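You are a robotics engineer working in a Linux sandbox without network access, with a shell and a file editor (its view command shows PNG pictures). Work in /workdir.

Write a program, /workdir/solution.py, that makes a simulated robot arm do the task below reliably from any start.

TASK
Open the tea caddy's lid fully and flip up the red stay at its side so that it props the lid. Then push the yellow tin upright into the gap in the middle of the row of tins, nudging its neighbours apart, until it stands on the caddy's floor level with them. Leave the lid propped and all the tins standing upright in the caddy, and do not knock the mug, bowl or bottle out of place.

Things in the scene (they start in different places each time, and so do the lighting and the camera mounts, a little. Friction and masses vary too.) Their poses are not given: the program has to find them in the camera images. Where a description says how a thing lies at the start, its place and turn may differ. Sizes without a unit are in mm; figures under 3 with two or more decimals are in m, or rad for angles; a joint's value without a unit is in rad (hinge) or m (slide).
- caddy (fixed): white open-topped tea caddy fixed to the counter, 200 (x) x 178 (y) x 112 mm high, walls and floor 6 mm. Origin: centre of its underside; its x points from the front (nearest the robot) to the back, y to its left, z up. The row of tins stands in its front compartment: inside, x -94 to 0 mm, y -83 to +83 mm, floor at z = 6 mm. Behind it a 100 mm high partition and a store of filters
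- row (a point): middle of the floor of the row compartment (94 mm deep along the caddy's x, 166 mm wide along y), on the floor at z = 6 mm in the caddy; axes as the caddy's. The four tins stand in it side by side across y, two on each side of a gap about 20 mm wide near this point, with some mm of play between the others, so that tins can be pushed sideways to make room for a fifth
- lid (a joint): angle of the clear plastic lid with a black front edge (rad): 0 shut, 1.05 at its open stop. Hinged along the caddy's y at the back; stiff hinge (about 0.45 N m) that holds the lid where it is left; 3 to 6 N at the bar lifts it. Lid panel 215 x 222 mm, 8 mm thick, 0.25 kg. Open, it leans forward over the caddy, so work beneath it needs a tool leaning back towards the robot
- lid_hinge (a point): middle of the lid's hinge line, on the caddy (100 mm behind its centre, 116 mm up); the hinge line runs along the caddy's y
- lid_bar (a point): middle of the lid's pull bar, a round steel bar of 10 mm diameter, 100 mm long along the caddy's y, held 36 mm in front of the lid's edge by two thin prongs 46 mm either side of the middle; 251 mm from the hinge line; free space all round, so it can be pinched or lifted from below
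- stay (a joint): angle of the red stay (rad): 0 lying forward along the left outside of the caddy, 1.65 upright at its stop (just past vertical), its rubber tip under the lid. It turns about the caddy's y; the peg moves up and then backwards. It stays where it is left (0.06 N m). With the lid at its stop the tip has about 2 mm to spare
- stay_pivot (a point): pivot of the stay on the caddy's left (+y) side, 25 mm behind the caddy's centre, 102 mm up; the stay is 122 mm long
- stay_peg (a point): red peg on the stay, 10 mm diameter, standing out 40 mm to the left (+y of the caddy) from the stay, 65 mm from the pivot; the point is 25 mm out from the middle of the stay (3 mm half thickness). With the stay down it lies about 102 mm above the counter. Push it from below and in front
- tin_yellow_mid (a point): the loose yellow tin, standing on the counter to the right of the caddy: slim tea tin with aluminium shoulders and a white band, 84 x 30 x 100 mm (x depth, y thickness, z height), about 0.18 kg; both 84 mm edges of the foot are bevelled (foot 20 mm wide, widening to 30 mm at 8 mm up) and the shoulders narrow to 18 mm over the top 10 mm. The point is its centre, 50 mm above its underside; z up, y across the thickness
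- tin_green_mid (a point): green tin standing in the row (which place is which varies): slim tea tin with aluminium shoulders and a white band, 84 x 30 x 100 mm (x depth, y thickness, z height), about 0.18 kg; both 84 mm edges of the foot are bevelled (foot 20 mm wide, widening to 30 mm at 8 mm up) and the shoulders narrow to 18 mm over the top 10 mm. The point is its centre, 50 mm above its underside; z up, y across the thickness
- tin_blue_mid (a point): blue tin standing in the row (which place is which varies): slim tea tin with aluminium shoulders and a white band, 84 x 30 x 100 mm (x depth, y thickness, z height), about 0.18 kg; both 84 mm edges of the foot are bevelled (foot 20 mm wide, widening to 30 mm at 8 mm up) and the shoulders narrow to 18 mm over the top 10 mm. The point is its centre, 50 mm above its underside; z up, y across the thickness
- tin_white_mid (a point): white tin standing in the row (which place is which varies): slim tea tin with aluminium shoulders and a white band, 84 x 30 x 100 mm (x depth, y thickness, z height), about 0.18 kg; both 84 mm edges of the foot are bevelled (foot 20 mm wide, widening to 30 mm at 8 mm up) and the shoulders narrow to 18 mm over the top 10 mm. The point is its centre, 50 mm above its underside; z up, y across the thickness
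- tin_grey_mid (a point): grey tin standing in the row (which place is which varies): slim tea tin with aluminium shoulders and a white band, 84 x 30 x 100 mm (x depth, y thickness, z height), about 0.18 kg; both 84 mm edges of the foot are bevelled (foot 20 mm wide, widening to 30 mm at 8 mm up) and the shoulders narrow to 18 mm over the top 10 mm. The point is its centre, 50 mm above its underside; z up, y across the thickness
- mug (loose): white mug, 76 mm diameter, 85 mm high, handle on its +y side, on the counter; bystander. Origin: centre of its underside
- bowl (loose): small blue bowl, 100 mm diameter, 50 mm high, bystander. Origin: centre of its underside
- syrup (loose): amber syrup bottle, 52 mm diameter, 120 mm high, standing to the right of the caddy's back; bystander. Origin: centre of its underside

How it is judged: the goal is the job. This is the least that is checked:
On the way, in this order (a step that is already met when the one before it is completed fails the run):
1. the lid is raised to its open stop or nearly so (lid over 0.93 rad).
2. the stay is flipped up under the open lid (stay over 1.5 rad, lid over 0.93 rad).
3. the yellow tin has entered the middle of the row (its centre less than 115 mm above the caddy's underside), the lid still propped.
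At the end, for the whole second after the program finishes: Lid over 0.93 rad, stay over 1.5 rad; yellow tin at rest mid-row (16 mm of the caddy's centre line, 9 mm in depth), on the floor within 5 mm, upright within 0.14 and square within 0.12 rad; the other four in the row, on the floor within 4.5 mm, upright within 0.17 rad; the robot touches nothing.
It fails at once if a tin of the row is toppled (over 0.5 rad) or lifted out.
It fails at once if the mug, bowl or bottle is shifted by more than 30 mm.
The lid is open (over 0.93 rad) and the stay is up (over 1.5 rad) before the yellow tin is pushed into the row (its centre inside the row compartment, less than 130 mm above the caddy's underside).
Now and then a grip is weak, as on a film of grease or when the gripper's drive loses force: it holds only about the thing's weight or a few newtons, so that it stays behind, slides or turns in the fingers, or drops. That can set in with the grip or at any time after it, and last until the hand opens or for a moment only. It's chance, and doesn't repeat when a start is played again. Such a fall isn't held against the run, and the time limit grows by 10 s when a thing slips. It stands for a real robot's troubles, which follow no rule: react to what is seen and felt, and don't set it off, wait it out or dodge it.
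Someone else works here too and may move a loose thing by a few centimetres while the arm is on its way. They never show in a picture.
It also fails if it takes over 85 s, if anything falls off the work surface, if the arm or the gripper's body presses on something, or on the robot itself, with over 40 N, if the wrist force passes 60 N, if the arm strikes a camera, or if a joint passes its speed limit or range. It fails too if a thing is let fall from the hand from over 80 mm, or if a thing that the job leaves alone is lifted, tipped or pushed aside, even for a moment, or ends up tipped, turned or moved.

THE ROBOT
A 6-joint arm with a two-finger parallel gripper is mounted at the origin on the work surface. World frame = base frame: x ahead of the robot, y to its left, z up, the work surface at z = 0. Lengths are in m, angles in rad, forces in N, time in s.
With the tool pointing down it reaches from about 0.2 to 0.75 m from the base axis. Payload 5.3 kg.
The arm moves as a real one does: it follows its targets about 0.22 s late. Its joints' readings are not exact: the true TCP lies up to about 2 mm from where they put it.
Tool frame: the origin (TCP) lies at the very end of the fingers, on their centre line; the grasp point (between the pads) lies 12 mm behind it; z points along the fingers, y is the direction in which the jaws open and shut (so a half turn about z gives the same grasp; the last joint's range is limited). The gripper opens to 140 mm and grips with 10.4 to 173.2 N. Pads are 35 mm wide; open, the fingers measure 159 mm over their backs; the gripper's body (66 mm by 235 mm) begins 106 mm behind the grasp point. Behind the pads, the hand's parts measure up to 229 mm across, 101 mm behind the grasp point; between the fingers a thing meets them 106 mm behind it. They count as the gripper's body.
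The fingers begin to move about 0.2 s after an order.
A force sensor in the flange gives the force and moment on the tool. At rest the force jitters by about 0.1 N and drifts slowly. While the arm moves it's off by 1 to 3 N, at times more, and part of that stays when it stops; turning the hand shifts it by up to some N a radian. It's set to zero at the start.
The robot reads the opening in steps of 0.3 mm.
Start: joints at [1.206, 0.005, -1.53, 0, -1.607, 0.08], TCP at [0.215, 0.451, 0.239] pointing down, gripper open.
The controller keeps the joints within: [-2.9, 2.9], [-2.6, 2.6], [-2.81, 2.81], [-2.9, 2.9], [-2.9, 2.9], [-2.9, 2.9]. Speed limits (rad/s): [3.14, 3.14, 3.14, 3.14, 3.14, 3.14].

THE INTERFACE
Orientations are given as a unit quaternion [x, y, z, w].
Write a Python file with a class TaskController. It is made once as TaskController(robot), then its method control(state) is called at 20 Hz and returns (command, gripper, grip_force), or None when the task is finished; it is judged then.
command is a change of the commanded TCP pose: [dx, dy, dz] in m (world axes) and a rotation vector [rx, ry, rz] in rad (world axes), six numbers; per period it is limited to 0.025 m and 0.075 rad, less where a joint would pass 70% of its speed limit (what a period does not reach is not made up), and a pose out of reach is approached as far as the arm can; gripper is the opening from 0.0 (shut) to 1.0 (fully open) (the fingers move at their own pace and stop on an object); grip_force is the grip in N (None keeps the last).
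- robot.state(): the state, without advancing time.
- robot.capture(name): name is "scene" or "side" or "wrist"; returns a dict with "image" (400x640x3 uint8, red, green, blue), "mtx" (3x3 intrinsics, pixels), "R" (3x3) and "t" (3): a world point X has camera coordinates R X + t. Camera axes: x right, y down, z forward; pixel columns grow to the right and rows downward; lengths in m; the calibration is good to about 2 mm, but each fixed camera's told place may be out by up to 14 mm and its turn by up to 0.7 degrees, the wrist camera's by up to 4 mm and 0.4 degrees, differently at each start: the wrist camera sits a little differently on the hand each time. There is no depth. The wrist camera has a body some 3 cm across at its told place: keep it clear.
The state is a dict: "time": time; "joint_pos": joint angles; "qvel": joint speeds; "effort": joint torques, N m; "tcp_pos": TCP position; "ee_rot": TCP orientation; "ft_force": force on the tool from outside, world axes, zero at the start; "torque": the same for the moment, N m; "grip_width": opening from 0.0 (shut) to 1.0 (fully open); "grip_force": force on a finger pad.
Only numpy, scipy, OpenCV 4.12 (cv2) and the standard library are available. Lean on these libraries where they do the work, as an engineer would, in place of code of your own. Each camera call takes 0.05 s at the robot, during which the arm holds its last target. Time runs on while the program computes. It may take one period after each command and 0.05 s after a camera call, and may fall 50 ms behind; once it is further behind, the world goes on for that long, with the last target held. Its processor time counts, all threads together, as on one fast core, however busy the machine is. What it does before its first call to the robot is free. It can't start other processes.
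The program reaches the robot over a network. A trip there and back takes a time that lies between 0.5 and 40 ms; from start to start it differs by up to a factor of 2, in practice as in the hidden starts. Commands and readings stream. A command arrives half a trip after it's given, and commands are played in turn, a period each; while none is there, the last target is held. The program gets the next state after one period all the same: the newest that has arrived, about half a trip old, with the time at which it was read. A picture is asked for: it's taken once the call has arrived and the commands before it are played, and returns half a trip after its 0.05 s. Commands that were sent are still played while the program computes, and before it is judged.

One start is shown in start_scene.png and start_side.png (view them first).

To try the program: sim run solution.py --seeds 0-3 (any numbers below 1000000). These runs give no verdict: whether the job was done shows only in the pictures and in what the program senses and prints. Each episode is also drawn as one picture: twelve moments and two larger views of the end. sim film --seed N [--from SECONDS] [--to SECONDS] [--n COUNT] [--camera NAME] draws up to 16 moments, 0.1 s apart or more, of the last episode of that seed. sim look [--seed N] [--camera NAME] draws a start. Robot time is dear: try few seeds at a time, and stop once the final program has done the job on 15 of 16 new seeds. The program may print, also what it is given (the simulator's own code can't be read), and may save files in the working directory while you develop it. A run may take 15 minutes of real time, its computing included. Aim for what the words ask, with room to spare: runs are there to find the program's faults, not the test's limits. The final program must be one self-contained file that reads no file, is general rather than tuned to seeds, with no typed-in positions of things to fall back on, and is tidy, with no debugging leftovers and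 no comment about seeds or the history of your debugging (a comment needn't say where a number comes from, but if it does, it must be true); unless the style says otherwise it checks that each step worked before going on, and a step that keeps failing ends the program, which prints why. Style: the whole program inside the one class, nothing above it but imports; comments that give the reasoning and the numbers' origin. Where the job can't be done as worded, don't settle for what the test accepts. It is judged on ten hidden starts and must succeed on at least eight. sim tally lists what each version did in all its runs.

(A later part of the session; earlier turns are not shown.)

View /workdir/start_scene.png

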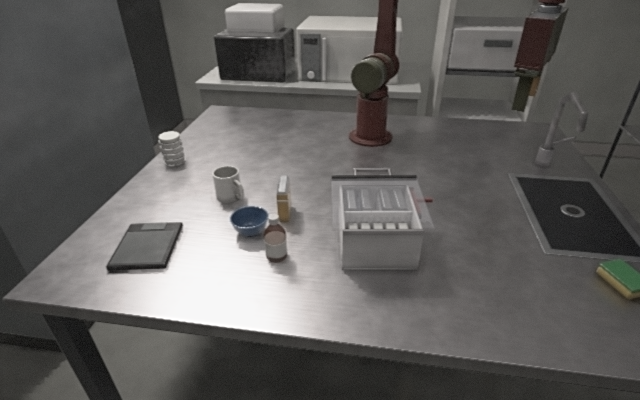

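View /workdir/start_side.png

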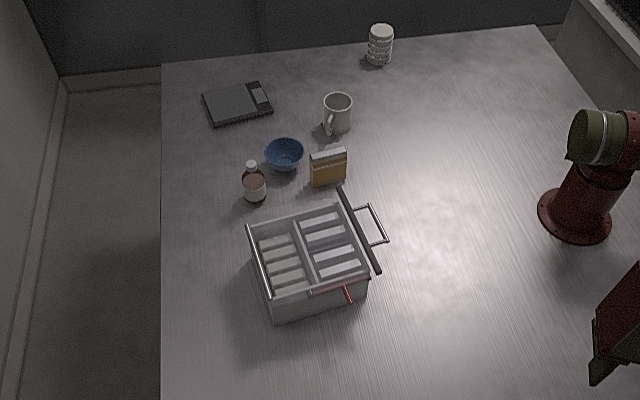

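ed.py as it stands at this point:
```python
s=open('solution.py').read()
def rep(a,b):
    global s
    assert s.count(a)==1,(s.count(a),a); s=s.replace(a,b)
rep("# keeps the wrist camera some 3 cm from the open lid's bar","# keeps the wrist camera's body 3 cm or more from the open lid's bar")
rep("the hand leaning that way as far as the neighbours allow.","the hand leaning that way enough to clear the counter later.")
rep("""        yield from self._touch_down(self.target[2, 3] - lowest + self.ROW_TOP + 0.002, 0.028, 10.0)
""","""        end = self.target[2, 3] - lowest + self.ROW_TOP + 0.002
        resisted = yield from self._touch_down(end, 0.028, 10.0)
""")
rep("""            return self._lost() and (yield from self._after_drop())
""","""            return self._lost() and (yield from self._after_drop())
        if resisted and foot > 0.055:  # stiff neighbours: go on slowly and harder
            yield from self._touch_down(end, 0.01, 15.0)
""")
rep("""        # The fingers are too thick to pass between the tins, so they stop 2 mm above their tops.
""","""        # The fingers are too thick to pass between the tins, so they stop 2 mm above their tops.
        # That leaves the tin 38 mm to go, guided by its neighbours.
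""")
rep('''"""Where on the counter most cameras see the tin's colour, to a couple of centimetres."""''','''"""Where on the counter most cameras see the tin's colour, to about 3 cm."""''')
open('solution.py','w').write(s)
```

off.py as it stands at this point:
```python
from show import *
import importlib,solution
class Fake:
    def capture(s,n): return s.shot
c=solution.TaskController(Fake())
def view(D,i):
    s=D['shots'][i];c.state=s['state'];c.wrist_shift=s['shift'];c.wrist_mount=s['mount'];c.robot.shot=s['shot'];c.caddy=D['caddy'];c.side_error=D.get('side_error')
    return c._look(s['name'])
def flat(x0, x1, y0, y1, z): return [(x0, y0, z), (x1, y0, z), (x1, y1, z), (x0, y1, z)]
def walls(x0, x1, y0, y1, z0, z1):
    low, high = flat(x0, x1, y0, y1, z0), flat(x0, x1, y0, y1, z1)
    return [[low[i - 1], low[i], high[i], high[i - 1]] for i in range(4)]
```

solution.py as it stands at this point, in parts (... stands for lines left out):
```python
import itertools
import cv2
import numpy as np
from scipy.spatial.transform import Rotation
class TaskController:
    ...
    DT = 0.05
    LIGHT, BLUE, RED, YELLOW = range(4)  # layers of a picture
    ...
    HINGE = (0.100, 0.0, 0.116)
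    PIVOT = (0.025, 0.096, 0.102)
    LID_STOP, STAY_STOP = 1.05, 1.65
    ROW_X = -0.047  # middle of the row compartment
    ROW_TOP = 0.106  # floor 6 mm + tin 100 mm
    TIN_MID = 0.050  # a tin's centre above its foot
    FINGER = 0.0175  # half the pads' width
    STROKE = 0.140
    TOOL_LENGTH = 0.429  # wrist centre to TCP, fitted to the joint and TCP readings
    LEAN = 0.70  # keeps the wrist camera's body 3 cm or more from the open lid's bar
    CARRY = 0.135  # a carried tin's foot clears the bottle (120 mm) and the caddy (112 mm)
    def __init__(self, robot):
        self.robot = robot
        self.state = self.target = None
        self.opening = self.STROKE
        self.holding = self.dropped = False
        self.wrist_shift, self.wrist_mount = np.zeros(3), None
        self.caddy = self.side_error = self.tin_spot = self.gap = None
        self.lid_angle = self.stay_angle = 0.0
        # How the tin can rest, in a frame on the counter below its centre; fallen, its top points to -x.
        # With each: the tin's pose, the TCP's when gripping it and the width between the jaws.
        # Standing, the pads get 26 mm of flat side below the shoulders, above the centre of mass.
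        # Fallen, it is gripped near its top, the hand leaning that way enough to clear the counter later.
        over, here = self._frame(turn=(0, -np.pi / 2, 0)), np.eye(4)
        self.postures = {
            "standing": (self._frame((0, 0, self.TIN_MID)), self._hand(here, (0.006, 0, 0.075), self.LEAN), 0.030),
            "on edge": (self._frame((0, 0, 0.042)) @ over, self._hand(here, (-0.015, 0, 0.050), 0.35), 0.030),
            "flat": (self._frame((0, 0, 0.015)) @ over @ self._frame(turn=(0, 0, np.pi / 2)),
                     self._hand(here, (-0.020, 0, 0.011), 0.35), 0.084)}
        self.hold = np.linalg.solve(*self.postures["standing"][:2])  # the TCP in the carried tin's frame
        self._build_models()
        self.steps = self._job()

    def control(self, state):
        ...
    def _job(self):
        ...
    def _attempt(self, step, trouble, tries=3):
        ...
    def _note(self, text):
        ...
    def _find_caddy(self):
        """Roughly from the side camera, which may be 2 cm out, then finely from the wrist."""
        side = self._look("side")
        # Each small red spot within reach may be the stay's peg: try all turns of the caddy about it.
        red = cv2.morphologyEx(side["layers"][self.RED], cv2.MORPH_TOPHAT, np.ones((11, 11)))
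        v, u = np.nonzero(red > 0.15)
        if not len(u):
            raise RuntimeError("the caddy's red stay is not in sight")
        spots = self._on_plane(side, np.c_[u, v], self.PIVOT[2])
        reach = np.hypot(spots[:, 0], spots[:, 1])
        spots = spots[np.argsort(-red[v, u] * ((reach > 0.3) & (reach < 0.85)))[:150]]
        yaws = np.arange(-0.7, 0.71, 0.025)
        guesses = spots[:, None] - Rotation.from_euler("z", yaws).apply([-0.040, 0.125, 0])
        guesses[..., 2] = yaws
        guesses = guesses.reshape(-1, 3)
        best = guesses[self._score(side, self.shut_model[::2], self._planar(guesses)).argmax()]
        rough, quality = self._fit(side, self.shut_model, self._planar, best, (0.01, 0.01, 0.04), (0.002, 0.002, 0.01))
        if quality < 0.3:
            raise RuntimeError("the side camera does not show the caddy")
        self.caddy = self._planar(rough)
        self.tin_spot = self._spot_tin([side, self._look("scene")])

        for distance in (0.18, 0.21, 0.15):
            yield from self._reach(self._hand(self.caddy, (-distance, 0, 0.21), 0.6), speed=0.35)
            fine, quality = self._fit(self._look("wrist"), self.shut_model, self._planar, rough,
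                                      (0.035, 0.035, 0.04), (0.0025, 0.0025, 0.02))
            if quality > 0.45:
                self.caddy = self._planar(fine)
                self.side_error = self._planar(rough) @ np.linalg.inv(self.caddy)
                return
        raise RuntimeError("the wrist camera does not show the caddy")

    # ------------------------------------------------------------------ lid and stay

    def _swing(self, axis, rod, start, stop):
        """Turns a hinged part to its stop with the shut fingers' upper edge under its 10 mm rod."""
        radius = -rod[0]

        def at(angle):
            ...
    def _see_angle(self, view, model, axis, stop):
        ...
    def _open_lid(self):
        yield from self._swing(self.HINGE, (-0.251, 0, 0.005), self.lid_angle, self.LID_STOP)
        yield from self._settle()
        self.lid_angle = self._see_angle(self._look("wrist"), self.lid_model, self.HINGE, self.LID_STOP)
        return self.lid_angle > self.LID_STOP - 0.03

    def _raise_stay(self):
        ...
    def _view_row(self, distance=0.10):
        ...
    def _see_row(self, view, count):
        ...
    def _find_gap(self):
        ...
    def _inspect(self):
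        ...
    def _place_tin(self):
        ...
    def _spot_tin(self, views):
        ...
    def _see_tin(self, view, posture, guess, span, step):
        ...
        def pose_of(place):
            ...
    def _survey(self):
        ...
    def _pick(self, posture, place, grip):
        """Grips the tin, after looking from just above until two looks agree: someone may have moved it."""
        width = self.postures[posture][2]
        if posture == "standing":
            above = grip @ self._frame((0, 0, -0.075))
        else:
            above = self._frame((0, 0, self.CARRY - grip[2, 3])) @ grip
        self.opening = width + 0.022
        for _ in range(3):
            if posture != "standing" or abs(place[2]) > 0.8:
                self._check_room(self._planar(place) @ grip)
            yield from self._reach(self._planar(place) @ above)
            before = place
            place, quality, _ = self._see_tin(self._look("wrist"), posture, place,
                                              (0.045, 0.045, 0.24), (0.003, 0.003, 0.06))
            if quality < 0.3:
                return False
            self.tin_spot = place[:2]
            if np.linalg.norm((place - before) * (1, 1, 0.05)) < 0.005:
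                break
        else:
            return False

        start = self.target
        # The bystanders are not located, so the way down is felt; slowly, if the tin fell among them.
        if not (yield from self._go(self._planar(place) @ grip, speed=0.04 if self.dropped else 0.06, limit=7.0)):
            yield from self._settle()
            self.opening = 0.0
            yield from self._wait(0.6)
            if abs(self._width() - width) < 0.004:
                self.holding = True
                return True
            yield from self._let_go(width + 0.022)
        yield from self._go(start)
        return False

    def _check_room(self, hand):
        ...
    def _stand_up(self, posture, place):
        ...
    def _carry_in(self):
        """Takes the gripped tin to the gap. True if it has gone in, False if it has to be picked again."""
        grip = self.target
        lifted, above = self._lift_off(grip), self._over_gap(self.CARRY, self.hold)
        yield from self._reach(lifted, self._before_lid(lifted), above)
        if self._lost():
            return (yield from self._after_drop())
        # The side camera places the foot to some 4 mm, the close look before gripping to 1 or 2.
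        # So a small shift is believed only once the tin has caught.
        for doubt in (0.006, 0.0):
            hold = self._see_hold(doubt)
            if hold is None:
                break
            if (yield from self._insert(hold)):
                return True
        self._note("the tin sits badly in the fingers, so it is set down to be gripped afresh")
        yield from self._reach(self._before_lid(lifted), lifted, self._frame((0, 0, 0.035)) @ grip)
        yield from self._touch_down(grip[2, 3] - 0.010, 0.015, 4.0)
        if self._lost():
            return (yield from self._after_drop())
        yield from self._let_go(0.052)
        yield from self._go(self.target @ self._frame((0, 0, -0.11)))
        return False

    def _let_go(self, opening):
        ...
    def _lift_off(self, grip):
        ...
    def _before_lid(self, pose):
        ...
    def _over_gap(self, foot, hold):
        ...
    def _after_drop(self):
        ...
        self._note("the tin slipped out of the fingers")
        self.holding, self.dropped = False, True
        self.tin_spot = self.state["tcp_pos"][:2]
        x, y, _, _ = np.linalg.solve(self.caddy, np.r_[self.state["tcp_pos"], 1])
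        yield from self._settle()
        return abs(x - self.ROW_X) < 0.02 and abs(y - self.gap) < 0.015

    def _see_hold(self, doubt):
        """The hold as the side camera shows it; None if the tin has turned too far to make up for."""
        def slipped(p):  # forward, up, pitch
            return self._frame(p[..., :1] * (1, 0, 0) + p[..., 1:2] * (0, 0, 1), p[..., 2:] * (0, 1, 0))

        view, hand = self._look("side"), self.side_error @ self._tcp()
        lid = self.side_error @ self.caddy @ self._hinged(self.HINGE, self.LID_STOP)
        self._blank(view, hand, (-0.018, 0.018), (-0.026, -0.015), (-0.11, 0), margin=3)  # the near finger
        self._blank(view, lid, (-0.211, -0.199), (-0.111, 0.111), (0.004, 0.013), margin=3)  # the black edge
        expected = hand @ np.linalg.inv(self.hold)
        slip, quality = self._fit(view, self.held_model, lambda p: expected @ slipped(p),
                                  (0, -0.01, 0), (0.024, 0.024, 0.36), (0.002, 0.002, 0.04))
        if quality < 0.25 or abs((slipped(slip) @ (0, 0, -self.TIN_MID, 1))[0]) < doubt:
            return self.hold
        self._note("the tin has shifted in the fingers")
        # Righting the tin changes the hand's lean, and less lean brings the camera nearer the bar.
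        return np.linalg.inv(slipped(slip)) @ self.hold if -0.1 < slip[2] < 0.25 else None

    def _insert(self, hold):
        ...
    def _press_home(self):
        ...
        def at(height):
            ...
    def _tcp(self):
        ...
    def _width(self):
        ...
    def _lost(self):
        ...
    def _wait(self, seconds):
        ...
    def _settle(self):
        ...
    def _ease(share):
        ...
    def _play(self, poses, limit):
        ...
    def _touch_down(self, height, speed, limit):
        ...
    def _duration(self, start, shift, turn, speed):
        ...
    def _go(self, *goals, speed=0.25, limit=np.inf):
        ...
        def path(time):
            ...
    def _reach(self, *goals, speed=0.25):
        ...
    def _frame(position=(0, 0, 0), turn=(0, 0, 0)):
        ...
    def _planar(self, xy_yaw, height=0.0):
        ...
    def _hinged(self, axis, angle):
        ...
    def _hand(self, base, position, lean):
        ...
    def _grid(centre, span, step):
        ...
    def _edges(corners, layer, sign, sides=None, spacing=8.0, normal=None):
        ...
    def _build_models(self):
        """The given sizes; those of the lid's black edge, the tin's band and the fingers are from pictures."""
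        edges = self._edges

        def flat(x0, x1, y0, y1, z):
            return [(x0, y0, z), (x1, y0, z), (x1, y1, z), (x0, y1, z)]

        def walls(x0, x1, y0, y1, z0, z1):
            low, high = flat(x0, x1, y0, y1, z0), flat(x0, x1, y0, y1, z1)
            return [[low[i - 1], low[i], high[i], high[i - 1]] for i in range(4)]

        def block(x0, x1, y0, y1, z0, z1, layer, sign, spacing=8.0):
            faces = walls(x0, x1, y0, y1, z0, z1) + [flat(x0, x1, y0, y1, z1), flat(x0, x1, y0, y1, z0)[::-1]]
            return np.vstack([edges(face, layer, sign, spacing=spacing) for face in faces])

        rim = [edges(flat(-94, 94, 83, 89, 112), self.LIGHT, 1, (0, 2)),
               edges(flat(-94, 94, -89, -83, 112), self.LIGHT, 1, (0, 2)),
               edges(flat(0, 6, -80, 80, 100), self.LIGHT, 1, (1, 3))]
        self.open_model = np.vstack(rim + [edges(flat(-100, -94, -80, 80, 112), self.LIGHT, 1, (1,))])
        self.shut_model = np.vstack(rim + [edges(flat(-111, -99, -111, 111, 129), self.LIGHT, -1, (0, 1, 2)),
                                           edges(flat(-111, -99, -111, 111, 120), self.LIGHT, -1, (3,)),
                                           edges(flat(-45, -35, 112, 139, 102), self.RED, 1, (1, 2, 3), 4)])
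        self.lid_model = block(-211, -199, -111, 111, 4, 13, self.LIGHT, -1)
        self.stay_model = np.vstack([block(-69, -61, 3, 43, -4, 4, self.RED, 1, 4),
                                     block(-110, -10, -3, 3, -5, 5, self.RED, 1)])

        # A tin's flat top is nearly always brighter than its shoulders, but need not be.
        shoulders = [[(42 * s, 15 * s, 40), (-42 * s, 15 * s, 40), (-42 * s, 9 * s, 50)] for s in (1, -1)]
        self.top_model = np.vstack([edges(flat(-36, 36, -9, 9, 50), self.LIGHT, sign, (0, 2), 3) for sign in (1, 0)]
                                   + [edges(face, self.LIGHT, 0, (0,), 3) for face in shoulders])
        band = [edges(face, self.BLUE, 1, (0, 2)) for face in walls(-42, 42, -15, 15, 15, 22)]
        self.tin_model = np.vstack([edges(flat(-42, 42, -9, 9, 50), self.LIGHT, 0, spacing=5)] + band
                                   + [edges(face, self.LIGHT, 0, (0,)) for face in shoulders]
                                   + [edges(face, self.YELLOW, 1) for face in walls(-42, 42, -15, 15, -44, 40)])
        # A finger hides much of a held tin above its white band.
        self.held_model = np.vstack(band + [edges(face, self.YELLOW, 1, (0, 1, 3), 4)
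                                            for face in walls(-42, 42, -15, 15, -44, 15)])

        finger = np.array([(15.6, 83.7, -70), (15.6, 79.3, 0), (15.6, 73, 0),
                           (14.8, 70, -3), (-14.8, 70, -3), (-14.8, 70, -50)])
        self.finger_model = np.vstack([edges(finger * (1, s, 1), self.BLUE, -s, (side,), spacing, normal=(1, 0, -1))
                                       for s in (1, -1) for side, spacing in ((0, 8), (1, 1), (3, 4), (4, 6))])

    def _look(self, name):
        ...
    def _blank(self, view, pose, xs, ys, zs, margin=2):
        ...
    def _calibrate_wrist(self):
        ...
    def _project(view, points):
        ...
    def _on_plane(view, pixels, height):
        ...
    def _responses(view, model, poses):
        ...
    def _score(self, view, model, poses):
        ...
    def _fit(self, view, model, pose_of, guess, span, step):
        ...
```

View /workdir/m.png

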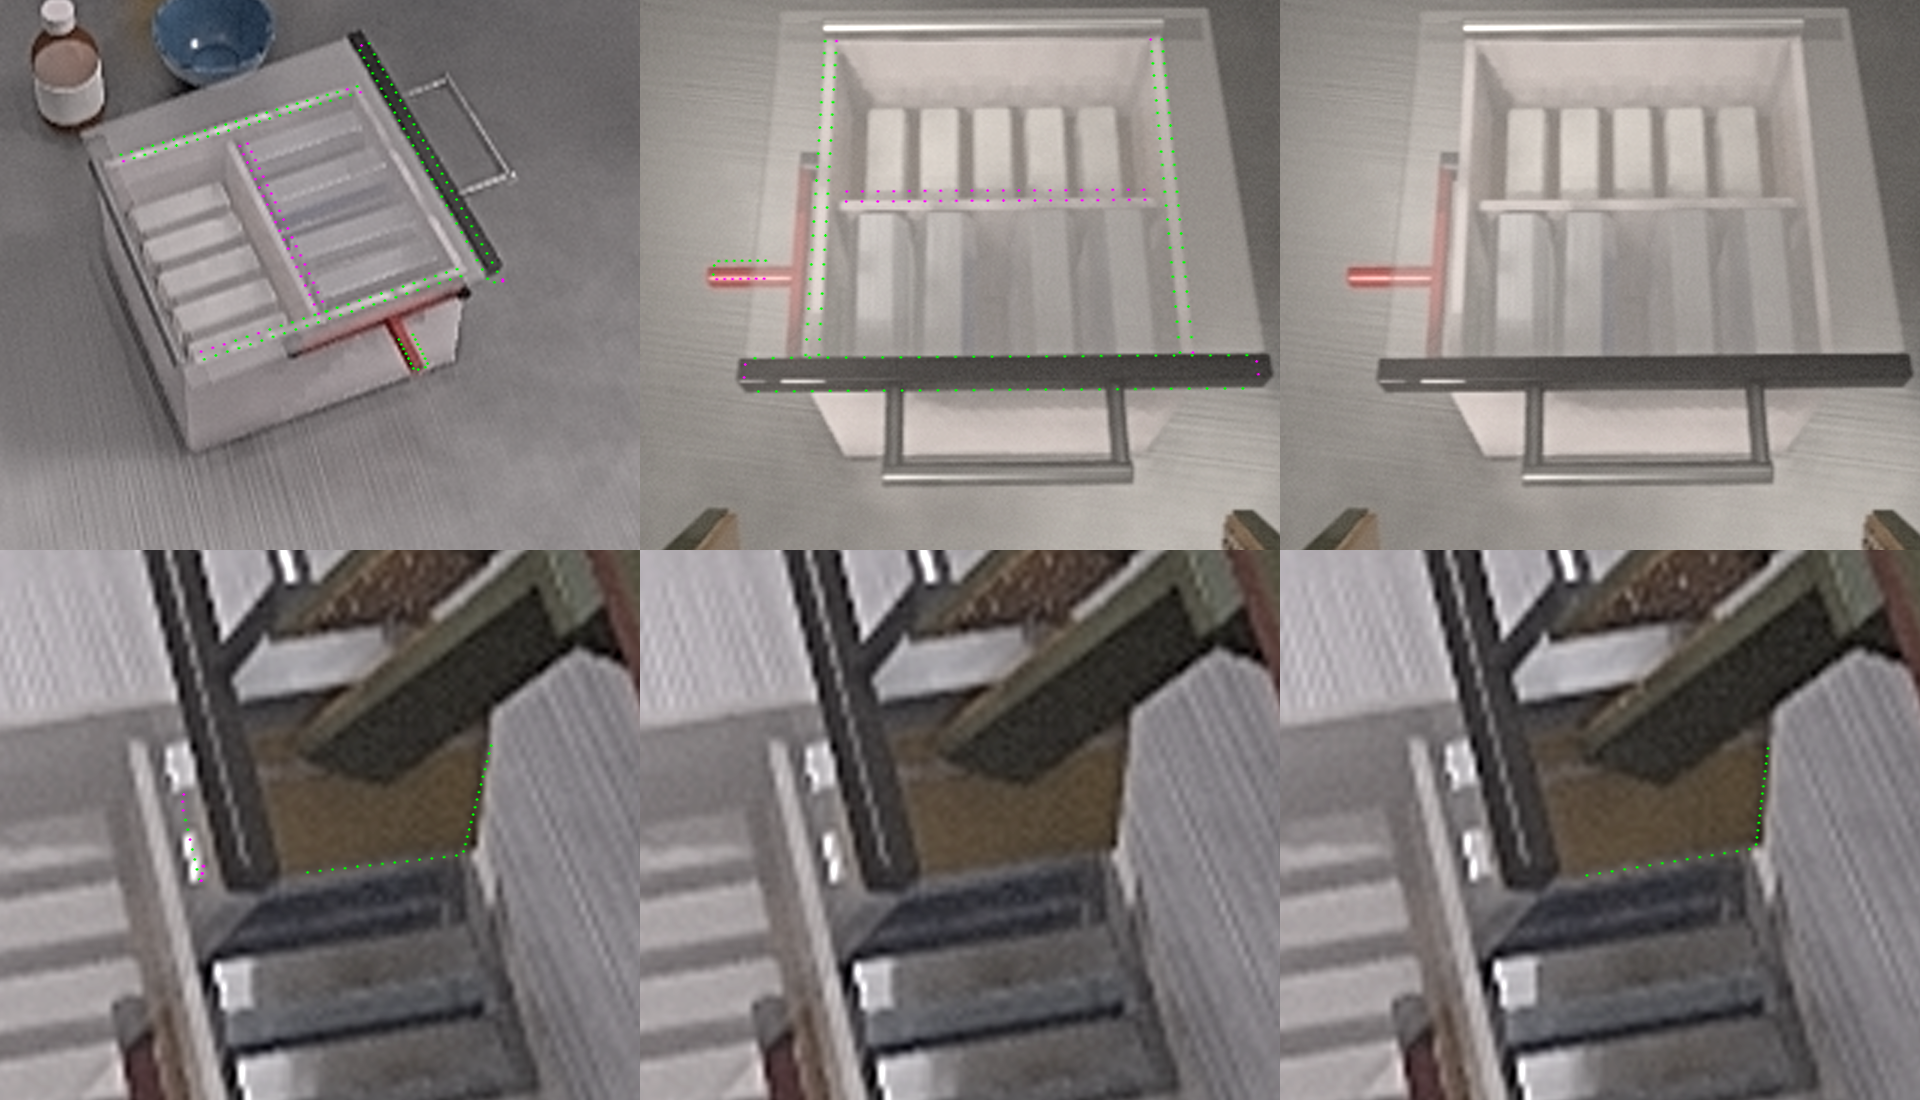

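```bash
cd /workdir; cp solution.py v3.py; cat > ed.py <<'E'
s=open('v3.py').read()
def rep(a,b):
    global s
    assert s.count(a)==1,(s.count(a),a); s=s.replace(a,b)
def between(a,b,new):
    global s
    i=s.index(a); j=s.index(b,i); s=s[:i]+new+s[j:]
between("        best = guesses[","        if quality < 0.3:\n            raise",'''        best = guesses[self._score(side, self.shut_models[1][::2], self._planar(guesses)).argmax()]
        rough, quality = self._see_caddy(side, best, 0.014, 0.01)
''')
between("            fine, quality = ","            if quality > 0.45",'''            fine, quality = self._see_caddy(self._look("wrist"), rough, 0.034, 0.02)
''')
rep('''        raise RuntimeError("the wrist camera does not show the caddy")
''','''        raise RuntimeError("the wrist camera does not show the caddy")

    def _see_caddy(self, view, guess, span, yaw_step):
        """The caddy's (x, y, yaw) and the fit's quality. The lid may stand a little ajar."""
        guess, _ = self._fit(view, self.shut_models[1], self._planar, guess, (span, span, 0.04), (0.002, 0.002, yaw_step))
        fits = [self._fit(view, model, self._planar, guess, (0.009, 0.003, 0.01), (0.0015, 0.0015, 0.01))
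                for model in self.shut_models]
        return max(fits, key=lambda fit: fit[1])
''')
between("        self.shut_model = ","        self.lid_model",'''        peg = edges(flat(-45, -35, 112, 139, 102), self.RED, 1, (1, 2, 3), 4)
        self.shut_models = [np.vstack(rim + [peg, edges(flat(-111, -99, -111, 111, 129 + ajar), self.LIGHT, -1, (0, 1, 2)),
                                             edges(flat(-111, -99, -111, 111, 120 + ajar), self.LIGHT, -1, (3,))])
                            for ajar in range(AJ0, 25, 4)]
'''.replace('AJ0','-4'))
open('solution.py','w').write(s)
E
python3 ed.py; cat > t13.py <<'E'
from off import *
seen=set()
for f in sorted(glob.glob('L/*'),key=os.path.getmtime):
    D=pickle.load(open(f,'rb'))
    if 'side_error' not in D: continue
    key=tuple(D['caddy'][:2,3].round(2))
    F={x[0]:x[2] for x in D['fits']};pl=lambda T:np.r_[T[:2,3],np.arctan2(T[1,0],T[0,0])]
    if key in seen: continue
    seen.add(key);o=f
    for i,sp,ys in ((1,.014,.01),(3,.034,.02)):
        v=view(D,i);g=pl(F[i]);g,_=c._fit(v,c.shut_models[1],c._planar,g,(sp,sp,.04),(.002,.002,ys))
        fits=[c._fit(v,m,c._planar,g,(.009,.003,.01),(.0015,.0015,.01)) for m in c.shut_models];k=np.argmax([x[1] for x in fits])
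        o+=' | k%d q%.2f d%s'%(k,fits[k][1],((fits[k][0]-pl(F[i] if i==1 else D['caddy']))*1000).round(1))
    print(o)
E
OMP_NUM_THREADS=1 python3 t13.py
```

```text
L/156026.pkl | k2 q0.99 d[ 0.5 -0.2 -2.5] | k1 q0.90 d[ 0.5  0.8 -1.9]
L/156080.pkl | k4 q0.89 d[0.9 0.2 3.8] | k0 q0.92 d[ 0.3  0.5 -5.6]
L/156106.pkl | k3 q1.01 d[0.8 0.1 1.9] | k1 q0.96 d[ 0.2  0.3 -3.1]
L/156617.pkl | k2 q1.03 d[0.4 0.3 2.5] | k0 q0.90 d[-0.2  0.5 -4.4]
L/156711.pkl | k2 q1.06 d[ 0.9 -0.1 -0.6] | k1 q0.88 d[-0.4  0.7  0. ]
L/158540.pkl | k5 q1.04 d[1.5 0.  1.3] | k2 q0.85 d[-0.8  0.7 -2.5]
L/159143.pkl | k2 q0.74 d[ 0.8  0.  -0.6] | k0 q0.85 d[ 0.8  0.5 -0.6]
L/159157.pkl | k4 q0.88 d[ 1.   0.  -1.9] | k3 q0.90 d[-0.   0.9 -2.5]
L/159214.pkl | k5 q1.00 d[ 1.4 -0.3  1.3] | k1 q0.93 d[-0.5 -0.2 -0.6]
L/16061026.pkl | k4 q1.03 d[0.7 0.1 1.3] | k3 q0.91 d[ 0.3  0.1 -3.8]
L/17059191.pkl | k6 q0.98 d[ 1.9 -0.2  3.1] | k0 q0.83 d[ 0.   0.5 -1.3]
L/17361336.pkl | k6 q0.94 d[ 1.5 -0.1  1.3] | k3 q0.90 d[-0.4  0.5 -3.1]
L/17442816.pkl | k6 q1.04 d[1.1 0.3 0. ] | k3 q0.93 d[-0.2 -0.   0. ]
L/17775473.pkl | k5 q0.85 d[ 6.1  1.3 23.1] | k4 q0.79 d[-4.7 -0.8  1.3]
L/17784197.pkl | k6 q0.81 d[ 0.9  0.  -0.6] | k2 q0.90 d[ 0.6  0.2 -4.4]
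```

```bash
cd /workdir; python3 - <<'E'
s=open('solution.py').read()
i=s.index("        self.shut_models = "); j=s.index("        self.lid_model")
s=s[:i]+'''        self.shut_models = []  # one for each height of the lid's black edge
        for z in range(116, 145, 4):
            black = [edges(flat(-111, -99, -111, 111, z + 9), self.LIGHT, -1, (0, 1, 2)),
                     edges(flat(-111, -99, -111, 111, z), self.LIGHT, -1, (3,))]
            self.shut_models.append(np.vstack(rim + black + [peg]))
'''+s[j:]
s=s.replace("shut_models[1]","shut_models[2]")
s=s.replace("""        guess, _ = self._fit(view, self.shut_models[2], self._planar, guess, (span, span, 0.04), (0.002, 0.002, yaw_step))
""","""        guess, _ = self._fit(view, self.shut_models[2], self._planar, guess,
                             (span, span, 0.04), (0.002, 0.002, yaw_step))
""")
open('solution.py','w').write(s)
E
cat > t14.py <<'E'
from off import *
def slipped(p): return c._frame(p[..., :1] * (1, 0, 0) + p[..., 1:2] * (0, 0, 1), p[..., 2:] * (0, 1, 0))
for f in sorted(glob.glob('L/*'),key=os.path.getmtime):
    D=pickle.load(open(f,'rb'))
    if 'side_error' not in D: continue
    F={x[0]:x[2] for x in D['fits']};pl=lambda T:np.r_[T[:2,3],np.arctan2(T[1,0],T[0,0])]
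    ids=[i for i in F if i>5 and D['shots'][i]['name']=='side'][:2]
    if not ids: continue
    r,_=c._see_caddy(view(D,1),pl(F[1]),.006,.01);S=c._planar(r)@np.linalg.inv(D['caddy'])
    for i in ids:
        v=view(D,i);hand=S@c._tcp();lid=S@c.caddy@c._hinged(c.HINGE,1.05)
        c._blank(v, hand, (-0.018, 0.018), (-0.026, -0.015), (-0.11, 0), margin=3);c._blank(v, lid, (-0.211, -0.199), (-0.111, 0.111), (0.004, 0.013), margin=3)
        ex=hand@np.linalg.inv(c.hold);po=lambda p:ex@slipped(p)
        p,q=c._fit(v,c.held_model,po,(0,-.01,0),(.024,.024,.36),(.002,.002,.04))
        s1=c._score(v,c.held_model,po(p[None]))[0];s0=c._score(v,c.held_model,po(c._grid((0,-.01,0),(.003,.024,.02),(.001,.001,.02)))).max()
        print(f,i,p.round(3),'foot %.1f q %.2f ratio %.2f'%((p[0]-.05*p[2])*1000,q,s1/s0))
E
OMP_NUM_THREADS=1 python3 t14.py
```

```text
L/156026.pkl 11 [0.005 0.    0.042] foot 2.6 q 1.08 ratio 1.05
L/156080.pkl 11 [-0.002 -0.004 -0.02 ] foot -0.8 q 0.60 ratio 1.00
L/156106.pkl 11 [-0.008 -0.008  0.01 ] foot -8.1 q 0.43 ratio 1.02
L/156617.pkl 11 [ 0.    -0.003 -0.025] foot 1.8 q 0.41 ratio 1.01
L/156617.pkl 16 [-0.001 -0.006 -0.01 ] foot -0.2 q 0.41 ratio 1.00
L/156711.pkl 11 [0.004 0.003 0.04 ] foot 2.0 q 0.80 ratio 1.01
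L/158520.pkl 11 [ 0.    -0.004 -0.025] foot 1.8 q 0.41 ratio 1.00
L/158540.pkl 11 [-0.001  0.006 -0.02 ] foot -0.2 q 0.92 ratio 1.00
L/159143.pkl 11 [ 0.001 -0.004 -0.018] foot 1.5 q 0.41 ratio 1.01
L/159157.pkl 11 [ 0.002 -0.     0.002] foot 1.6 q 0.86 ratio 1.00
L/159175.pkl 11 [-0.    -0.001 -0.005] foot 0.1 q 0.31 ratio 1.00
L/159214.pkl 11 [-0.    -0.003 -0.01 ] foot 0.4 q 0.68 ratio 1.00
L/16061026.pkl 15 [ 0.002 -0.005  0.035] foot -0.0 q 1.22 ratio 1.01
L/16351424.pkl 11 [ 0.002 -0.     0.002] foot 1.6 q 0.86 ratio 1.00
L/16757032.pkl 19 [ 0.     0.    -0.008] foot 0.4 q 0.30 ratio 1.00
L/16855262.pkl 19 [-0.001  0.006 -0.025] foot 0.1 q 0.91 ratio 1.00
L/16940107.pkl 15 [ 0.002  0.004 -0.005] foot 2.8 q 0.84 ratio 1.01
L/17059191.pkl 19 [-0.002 -0.002 -0.05 ] foot 0.9 q 0.77 ratio 1.01
L/17141764.pkl 18 [ 0.001  0.002 -0.017] foot 2.0 q 0.88 ratio 1.00
L/17204786.pkl 11 [-0.    -0.003  0.02 ] foot -1.1 q 1.24 ratio 1.00
L/17361336.pkl 11 [ 0.004  0.002 -0.088] foot 8.6 q 0.91 ratio 1.08
L/17361336.pkl 16 [0.    0.002 0.015] foot -0.8 q 1.02 ratio 1.00
L/17442816.pkl 11 [-0.01  -0.014  0.06 ] foot -13.0 q 0.90 ratio 1.29
L/17543213.pkl 19 [-0.     0.006 -0.062] foot 2.7 q 0.92 ratio 1.01
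L/17784197.pkl 11 [ 0.     0.004 -0.015] foot 0.8 q 0.85 ratio 1.00
L/17784197.pkl 12 [-0.001  0.004 -0.01 ] foot -0.1 q 0.85 ratio 1.00
```

```bash
cd /workdir; cat > ed.py <<'E'
s=open('solution.py').read()
def rep(a,b):
    global s
    assert s.count(a)==1,(s.count(a),a); s=s.replace(a,b)
def between(a,b,new):
    global s
    i=s.index(a); j=s.index(b,i); s=s[:i]+new+s[j:]
between("        # The side camera places the foot","            if hold is None","""        for caught in (False, True):
            hold = self._see_hold(caught)
""")
rep("def _see_hold(self, doubt):","def _see_hold(self, caught):")
between("        if quality < 0.25 or abs((slipped","        self._note(\"the tin has shifted",'''        # Seen from this far and half hidden, the foot may be some mm out, which is all the play it has
        # in the row. So unless the tin has caught, a shift must be large and fit better than none.
        unslipped = self._grid((0, -0.01, 0), (0.003, 0.024, 0.02), (0.001, 0.001, 0.02))
        scores = self._score(view, self.held_model, expected @ slipped(np.vstack([slip, unslipped])))
        foot = slipped(slip) @ (0, 0, -self.TIN_MID, 1)
        if quality < 0.25 or not (caught or abs(foot[0]) > 0.007 and scores[0] > 1.06 * scores[1:].max()):
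            return self.hold
''')
open('solution.py','w').write(s)
E
python3 ed.py; sed -i 's/s.say(.#%d.%view\[.id.\],\[n for n,m in vars(s).items() if m is model\]\[0\]\[:-6\],p,round(float(q),2))/[s.say("#%d"%view["id"],n[:-6],p,round(float(q),2)) for n,m in vars(s).items() if m is model]/' wrap.py; awk 'length>120' solution.py; sim run solution.py --seeds 102-103;  sim run solution.py --seeds 200-207
```

```text
seed 102: ran (41.21 s, 0.43 s of it while the program computed)
  peaks (forces smoothed over 0.04 s; joint_speed as a share of its limit): {'wrist_N': 17.76, 'joint_speed': 0.52}; upsets: ['tin_yellow was moved 26 mm at 22.8 s']
  printed:
    39.8 s: done, with the lid propped and five tins in the row.
seed 103: ran (43.51 s, 0.37 s of it while the program computed)
  peaks (forces smoothed over 0.04 s; joint_speed as a share of its limit): {'wrist_N': 18.74, 'joint_speed': 0.4}; upsets: ['tin_yellow was moved 18 mm at 25.8 s']
  printed:
    42.1 s: done, with the lid propped and five tins in the row.
seed 102 drawn, picture: /workdir/pics/film_59_102.png
seed 103 drawn, picture: /workdir/pics/film_59_103.png
2 run
seed 200: ran (43.03 s, 0.79 s of it while the program computed)
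  peaks (forces smoothed over 0.04 s; joint_speed as a share of its limit): {'wrist_N': 16.91, 'joint_speed': 0.53}
  printed:
    41.6 s: done, with the lid propped and five tins in the row.
seed 201: ran (41.94 s, 0.47 s of it while the program computed)
  peaks (forces smoothed over 0.04 s; joint_speed as a share of its limit): {'wrist_N': 12.67, 'joint_speed': 0.42}
  printed:
    40.6 s: done, with the lid propped and five tins in the row.
seed 202: ran (43.23 s, 0.39 s of it while the program computed)
  peaks (forces smoothed over 0.04 s; joint_speed as a share of its limit): {'wrist_N': 15.55, 'joint_speed': 0.42}
  printed:
    41.8 s: done, with the lid propped and five tins in the row.
seed 203: ran (42.5 s, 0.49 s of it while the program computed)
  peaks (forces smoothed over 0.04 s; joint_speed as a share of its limit): {'wrist_N': 14.67, 'joint_speed': 0.56}; upsets: ['tin_yellow was moved 23 mm at 25.5 s']
  printed:
    41.1 s: done, with the lid propped and five tins in the row.
seed 204: ran (42.82 s, 0.44 s of it while the program computed)
  peaks (forces smoothed over 0.04 s; joint_speed as a share of its limit): {'wrist_N': 15.45, 'joint_speed': 0.55}
  printed:
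    41.4 s: done, with the lid propped and five tins in the row.
seed 205: ran (42.78 s, 0.42 s of it while the program computed)
  peaks (forces smoothed over 0.04 s; joint_speed as a share of its limit): {'wrist_N': 14.78, 'joint_speed': 0.52}; upsets: ['tin_yellow was moved 21 mm at 23.8 s']
  printed:
    41.4 s: done, with the lid propped and five tins in the row.
seed 206: ran (46.49 s, 0.98 s of it while the program computed)
  peaks (forces smoothed over 0.04 s; joint_speed as a share of its limit): {'wrist_N': 14.32, 'joint_speed': 0.56}; upsets: ['tin_yellow was moved 22 mm at 26.5 s']
  printed:
    27.2 s: the yellow tin is not in the row.
    45.1 s: done, with the lid propped and five tins in the row.
seed 207: ran (43.83 s, 0.59 s of it while the program computed)
  peaks (forces smoothed over 0.04 s; joint_speed as a share of its limit): {'wrist_N': 13.7, 'joint_speed': 0.43}; upsets: ['tin_yellow was moved 16 mm at 24.4 s']
  printed:
    42.5 s: done, with the lid propped and five tins in the row.
seed 200 drawn, picture: /workdir/pics/film_67_200.png
seed 201 drawn, picture: /workdir/pics/film_67_201.png
seed 202 drawn, picture: /workdir/pics/film_67_202.png
seed 203 drawn, picture: /workdir/pics/film_67_203.png
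seed 204 drawn, picture: /workdir/pics/film_67_204.png
seed 205 drawn, picture: /workdir/pics/film_67_205.png
seed 206 drawn, picture: /workdir/pics/film_67_206.png
seed 207 drawn, picture: /workdir/pics/film_67_207.png
8 run
```

```bash
cd /workdir; sim film --seed 206 --from 25.5 --to 32 --n 9 --camera wrist; sim run solution.py --seeds 208-215
```

```bash
cd /workdir; cp $(ls -t pics/part_*_206.png | head -1) m1.png; python3 -c "
import cv2,glob,numpy as np
T=[]
for s in range(200,216):
    im=cv2.imread(glob.glob('pics/film_*_%d.png'%s)[0]);a=im[690:1010,110:430];b=cv2.resize(im[730:1110,740:1080],(160,179));t=np.zeros((320,480,3),np.uint8);t[:,:320]=a;t[:179,320:]=b
    t=np.clip(t*(105/a.mean()),0,255).astype(np.uint8);cv2.putText(t,str(s),(340,260),0,1,(0,255,255),2);T.append(t)
cv2.imwrite('m.png',np.vstack([np.hstack(T[i:i+4]) for i in range(0,16,4)]))"
```

View /workdir/m1.png

View /workdir/m.png

```text
picture: /workdir/pics/part_3_206.png
seed 208: ran (41.15 s, 0.48 s of it while the program computed)
  peaks (forces smoothed over 0.04 s; joint_speed as a share of its limit): {'wrist_N': 17.44, 'joint_speed': 0.54}
  printed:
    39.8 s: done, with the lid propped and five tins in the row.
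seed 209: ran (43.44 s, 0.48 s of it while the program computed)
  peaks (forces smoothed over 0.04 s; joint_speed as a share of its limit): {'wrist_N': 20.25, 'joint_speed': 0.53}
  printed:
    42.1 s: done, with the lid propped and five tins in the row.
seed 210: ran (41.83 s, 0.52 s of it while the program computed)
  peaks (forces smoothed over 0.04 s; joint_speed as a share of its limit): {'wrist_N': 16.08, 'joint_speed': 0.51}; upsets: ['tin_yellow was moved 23 mm at 5.2 s']
  printed:
    40.4 s: done, with the lid propped and five tins in the row.
seed 211: ran (42.85 s, 0.46 s of it while the program computed)
  peaks (forces smoothed over 0.04 s; joint_speed as a share of its limit): {'wrist_N': 16.17, 'joint_speed': 0.52}; upsets: ['tin_yellow was moved 22 mm at 24.9 s']
  printed:
    41.5 s: done, with the lid propped and five tins in the row.
seed 212: ran (42.6 s, 0.33 s of it while the program computed)
  peaks (forces smoothed over 0.04 s; joint_speed as a share of its limit): {'wrist_N': 15.6, 'joint_speed': 0.36}
  printed:
    41.2 s: done, with the lid propped and five tins in the row.
seed 213: ran (43.55 s, 0.41 s of it while the program computed)
  peaks (forces smoothed over 0.04 s; joint_speed as a share of its limit): {'wrist_N': 17.21, 'joint_speed': 0.54}
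  printed:
    42.2 s: done, with the lid propped and five tins in the row.
seed 214: ran (43.83 s, 0.43 s of it while the program computed)
  peaks (forces smoothed over 0.04 s; joint_speed as a share of its limit): {'wrist_N': 12.94, 'joint_speed': 0.36}; upsets: ['tin_yellow was moved 24 mm at 25.1 s']
  printed:
    42.4 s: done, with the lid propped and five tins in the row.
seed 215: ran (41.49 s, 0.46 s of it while the program computed)
  peaks (forces smoothed over 0.04 s; joint_speed as a share of its limit): {'wrist_N': 14.66, 'joint_speed': 0.35}; upsets: ['tin_yellow was moved 25 mm at 4.4 s']
  printed:
    40.1 s: done, with the lid propped and five tins in the row.
seed 208 drawn, picture: /workdir/pics/film_75_208.png
seed 209 drawn, picture: /workdir/pics/film_75_209.png
seed 210 drawn, picture: /workdir/pics/film_75_210.png
seed 211 drawn, picture: /workdir/pics/film_75_211.png
seed 212 drawn, picture: /workdir/pics/film_75_212.png
seed 213 drawn, picture: /workdir/pics/film_75_213.png
seed 214 drawn, picture: /workdir/pics/film_75_214.png
seed 215 drawn, picture: /workdir/pics/film_75_215.png
8 run
```

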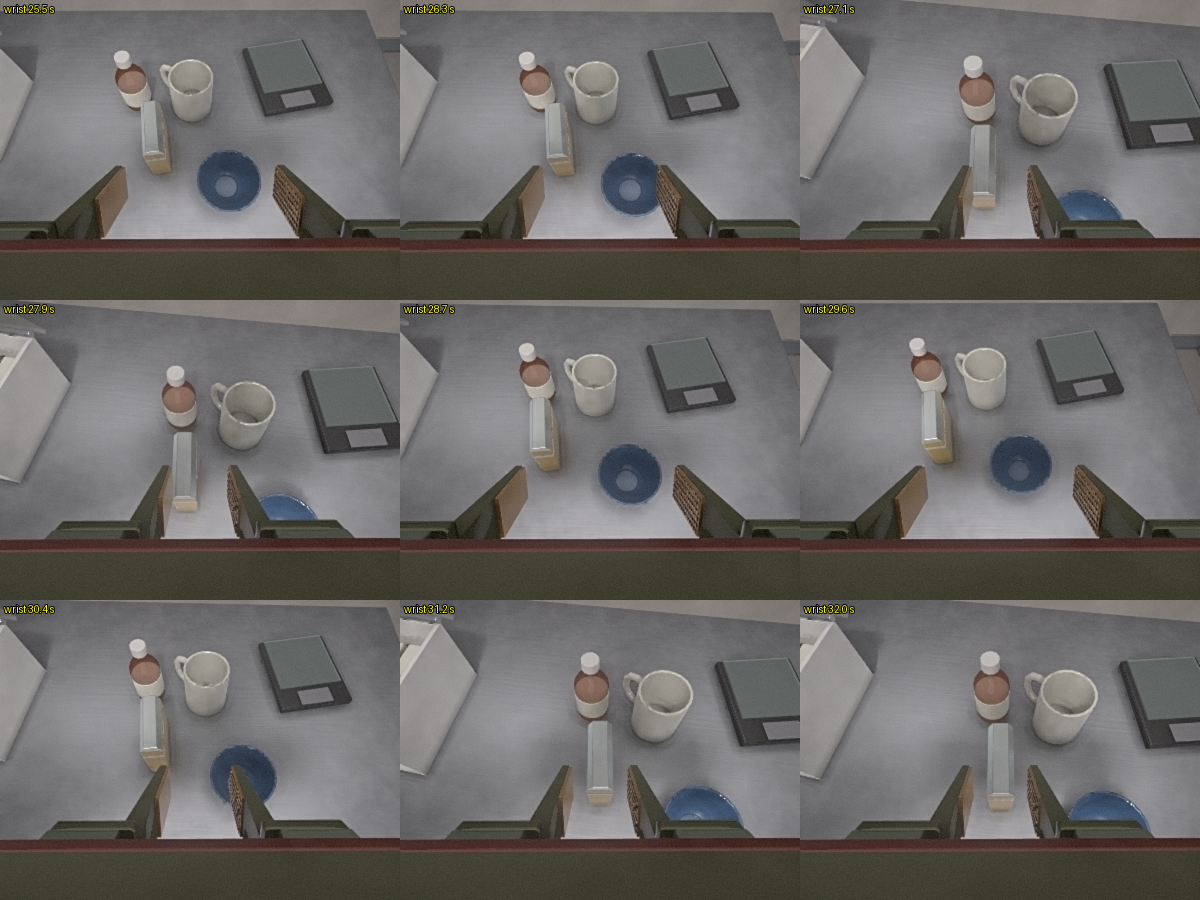

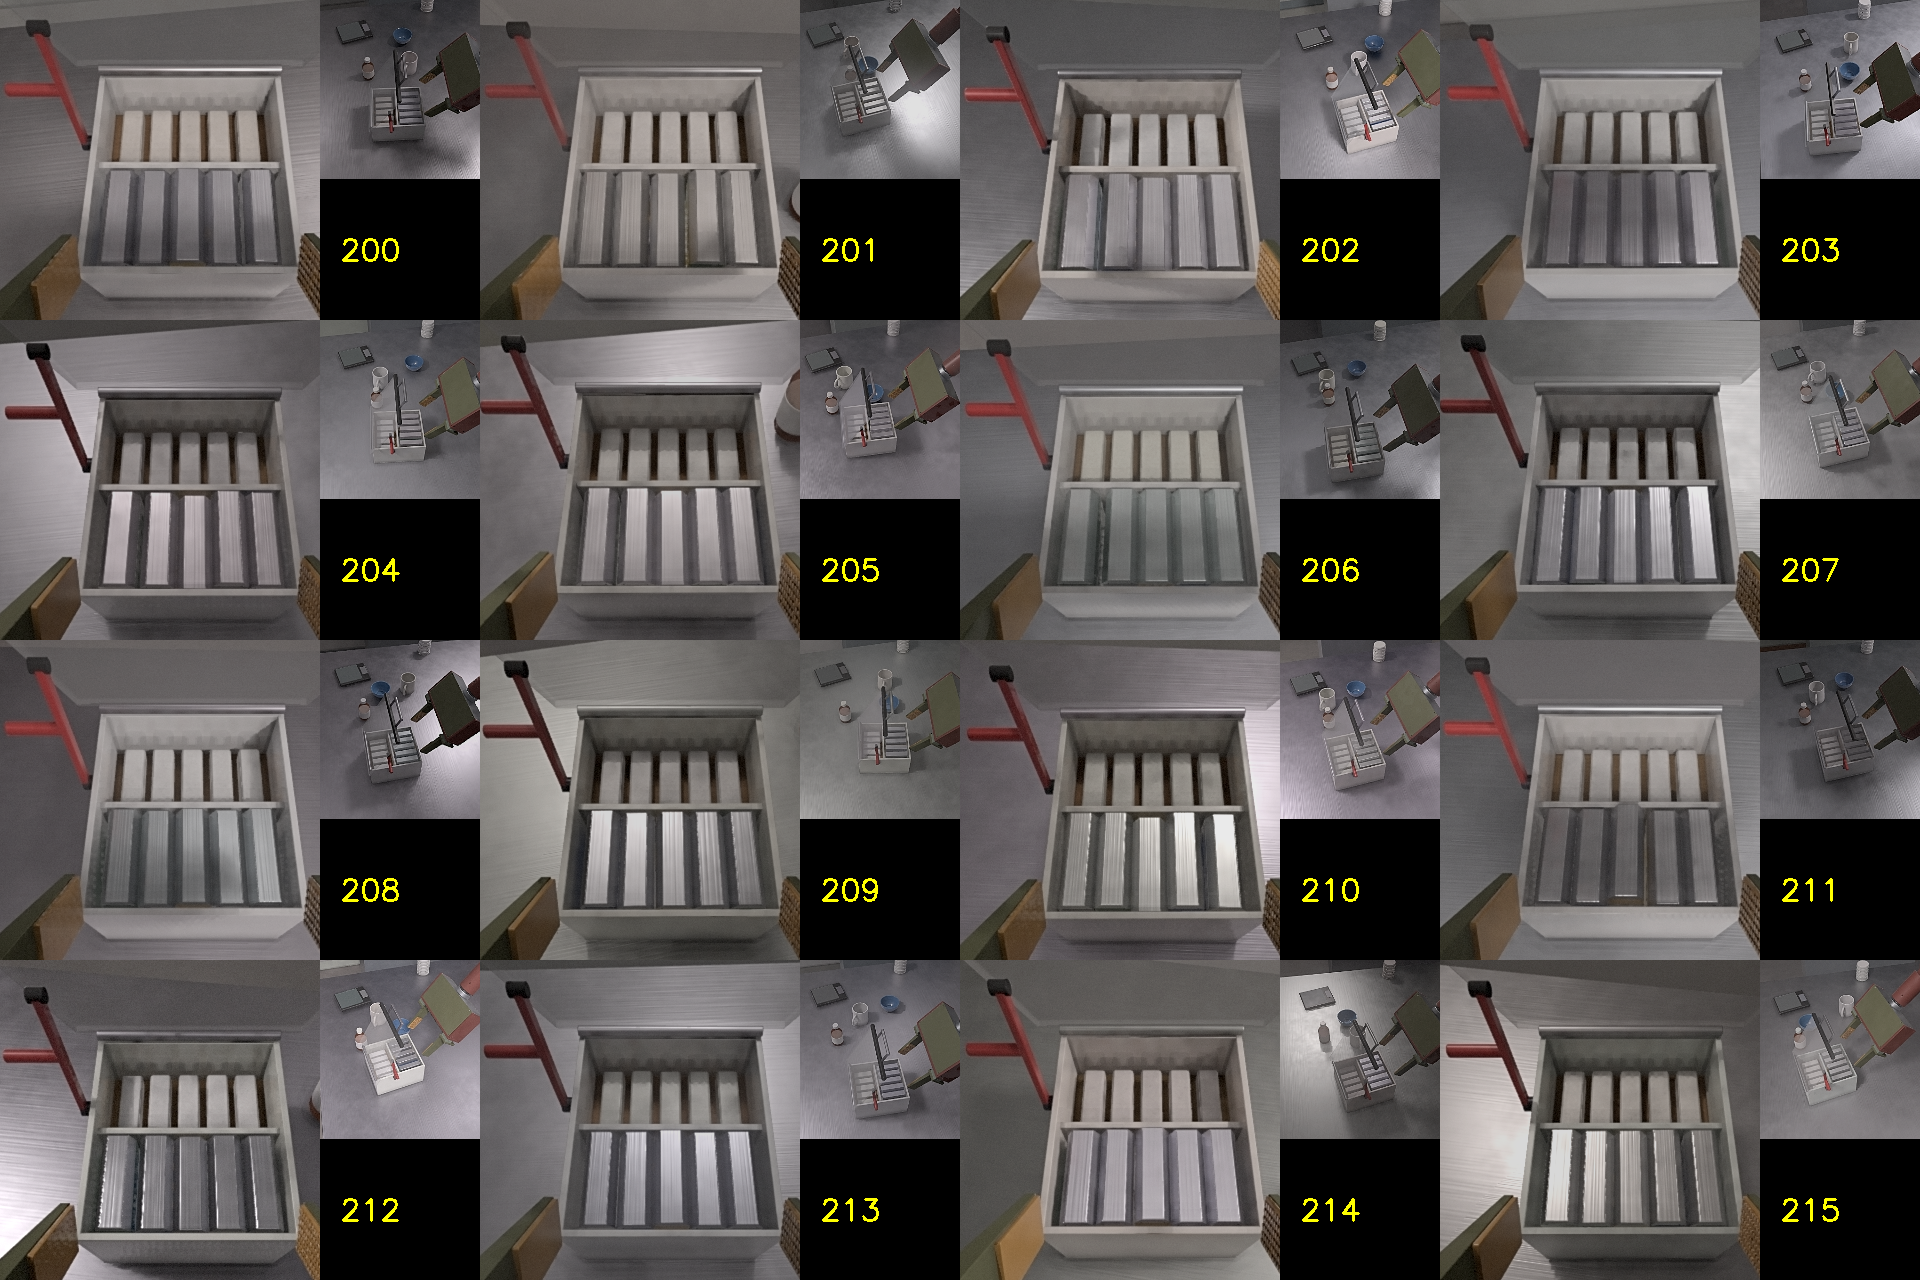

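```bash
cd /workdir; sim tally solution.py; sed -n 1,10p solution.py; grep -n -i "seed\|debug\|pickle\|open(\|print(" solution.py; wc -l solution.py; rm -rf L d s0 dev*.py t[0-9]*.py v[0-9].py probe*.py ed.py __pycache__; ls
```

```text
versions 1-12: 38 runs
version 13, dev_8.py: 1 runs, on seeds 8; peak wrist force 33 N, highest fall 87 mm, largest shift of a thing to be left alone 1 mm
version 14, dev_6.py: 1 runs, on seeds 6; peak wrist force 29 N, highest fall 99 mm, largest shift of a thing to be left alone 0 mm
version 15, dev_4.py: 1 runs, on seeds 4; peak wrist force 14 N, highest fall 112 mm, largest shift of a thing to be left alone 0 mm
version 16, dev_7.py: 1 runs, on seeds 7; peak wrist force 20 N, highest fall 108 mm, largest shift of a thing to be left alone 0 mm
version 17, dev_10.py: 1 runs, on seeds 10; peak wrist force 14 N, highest fall 28 mm, largest shift of a thing to be left alone 0 mm
version 18, dev_5.py: 1 runs, on seeds 5; peak wrist force 12 N, highest fall 35 mm, largest shift of a thing to be left alone 0 mm
version 19, dev_12.py: 1 runs, on seeds 12; peak wrist force 14 N, highest fall 8 mm, largest shift of a thing to be left alone 0 mm
version 20, dev_13.py: 1 runs, on seeds 13; peak wrist force 16 N, highest fall 7 mm, largest shift of a thing to be left alone 0 mm
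version 21, dev_6.py: 1 runs, on seeds 6; peak wrist force 15 N, highest fall 97 mm, largest shift of a thing to be left alone 1 mm
version 22, solution.py: 8 runs, on seeds 100-107; peak wrist force 17 N, highest fall 16 mm, largest shift of a thing to be left alone 0 mm
version 23, dev.py: 2 runs, on seeds 102-103; peak wrist force 16 N, highest fall 13 mm, largest shift of a thing to be left alone 0 mm
version 24, solution.py as it stands: 18 runs, on seeds 102-103,200-215; peak wrist force 20 N, highest fall 20 mm, largest shift of a thing to be left alone 0 mm
import itertools

import cv2
import numpy as np
from scipy.spatial.transform import Rotation


class TaskController:
    """Opens and props the tea caddy's lid, then puts the yellow tin into the row.

65:            print(f"Stopped at {state['time']:.1f} s: {error}.")
91:        print(f"{self.state['time']:.1f} s: {text}.")
734 solution.py
bev.py
clr.py
f102.png
go.sh
ik.py
inj.py
inj2.py
kin.py
m.png
m1.png
off.py
pics
pk.py
qv.py
r1.txt
run.sh
show.py
solution.py
start_scene.png
start_side.png
tr.py
vis.py
w.png
wrap.py
z.png
```

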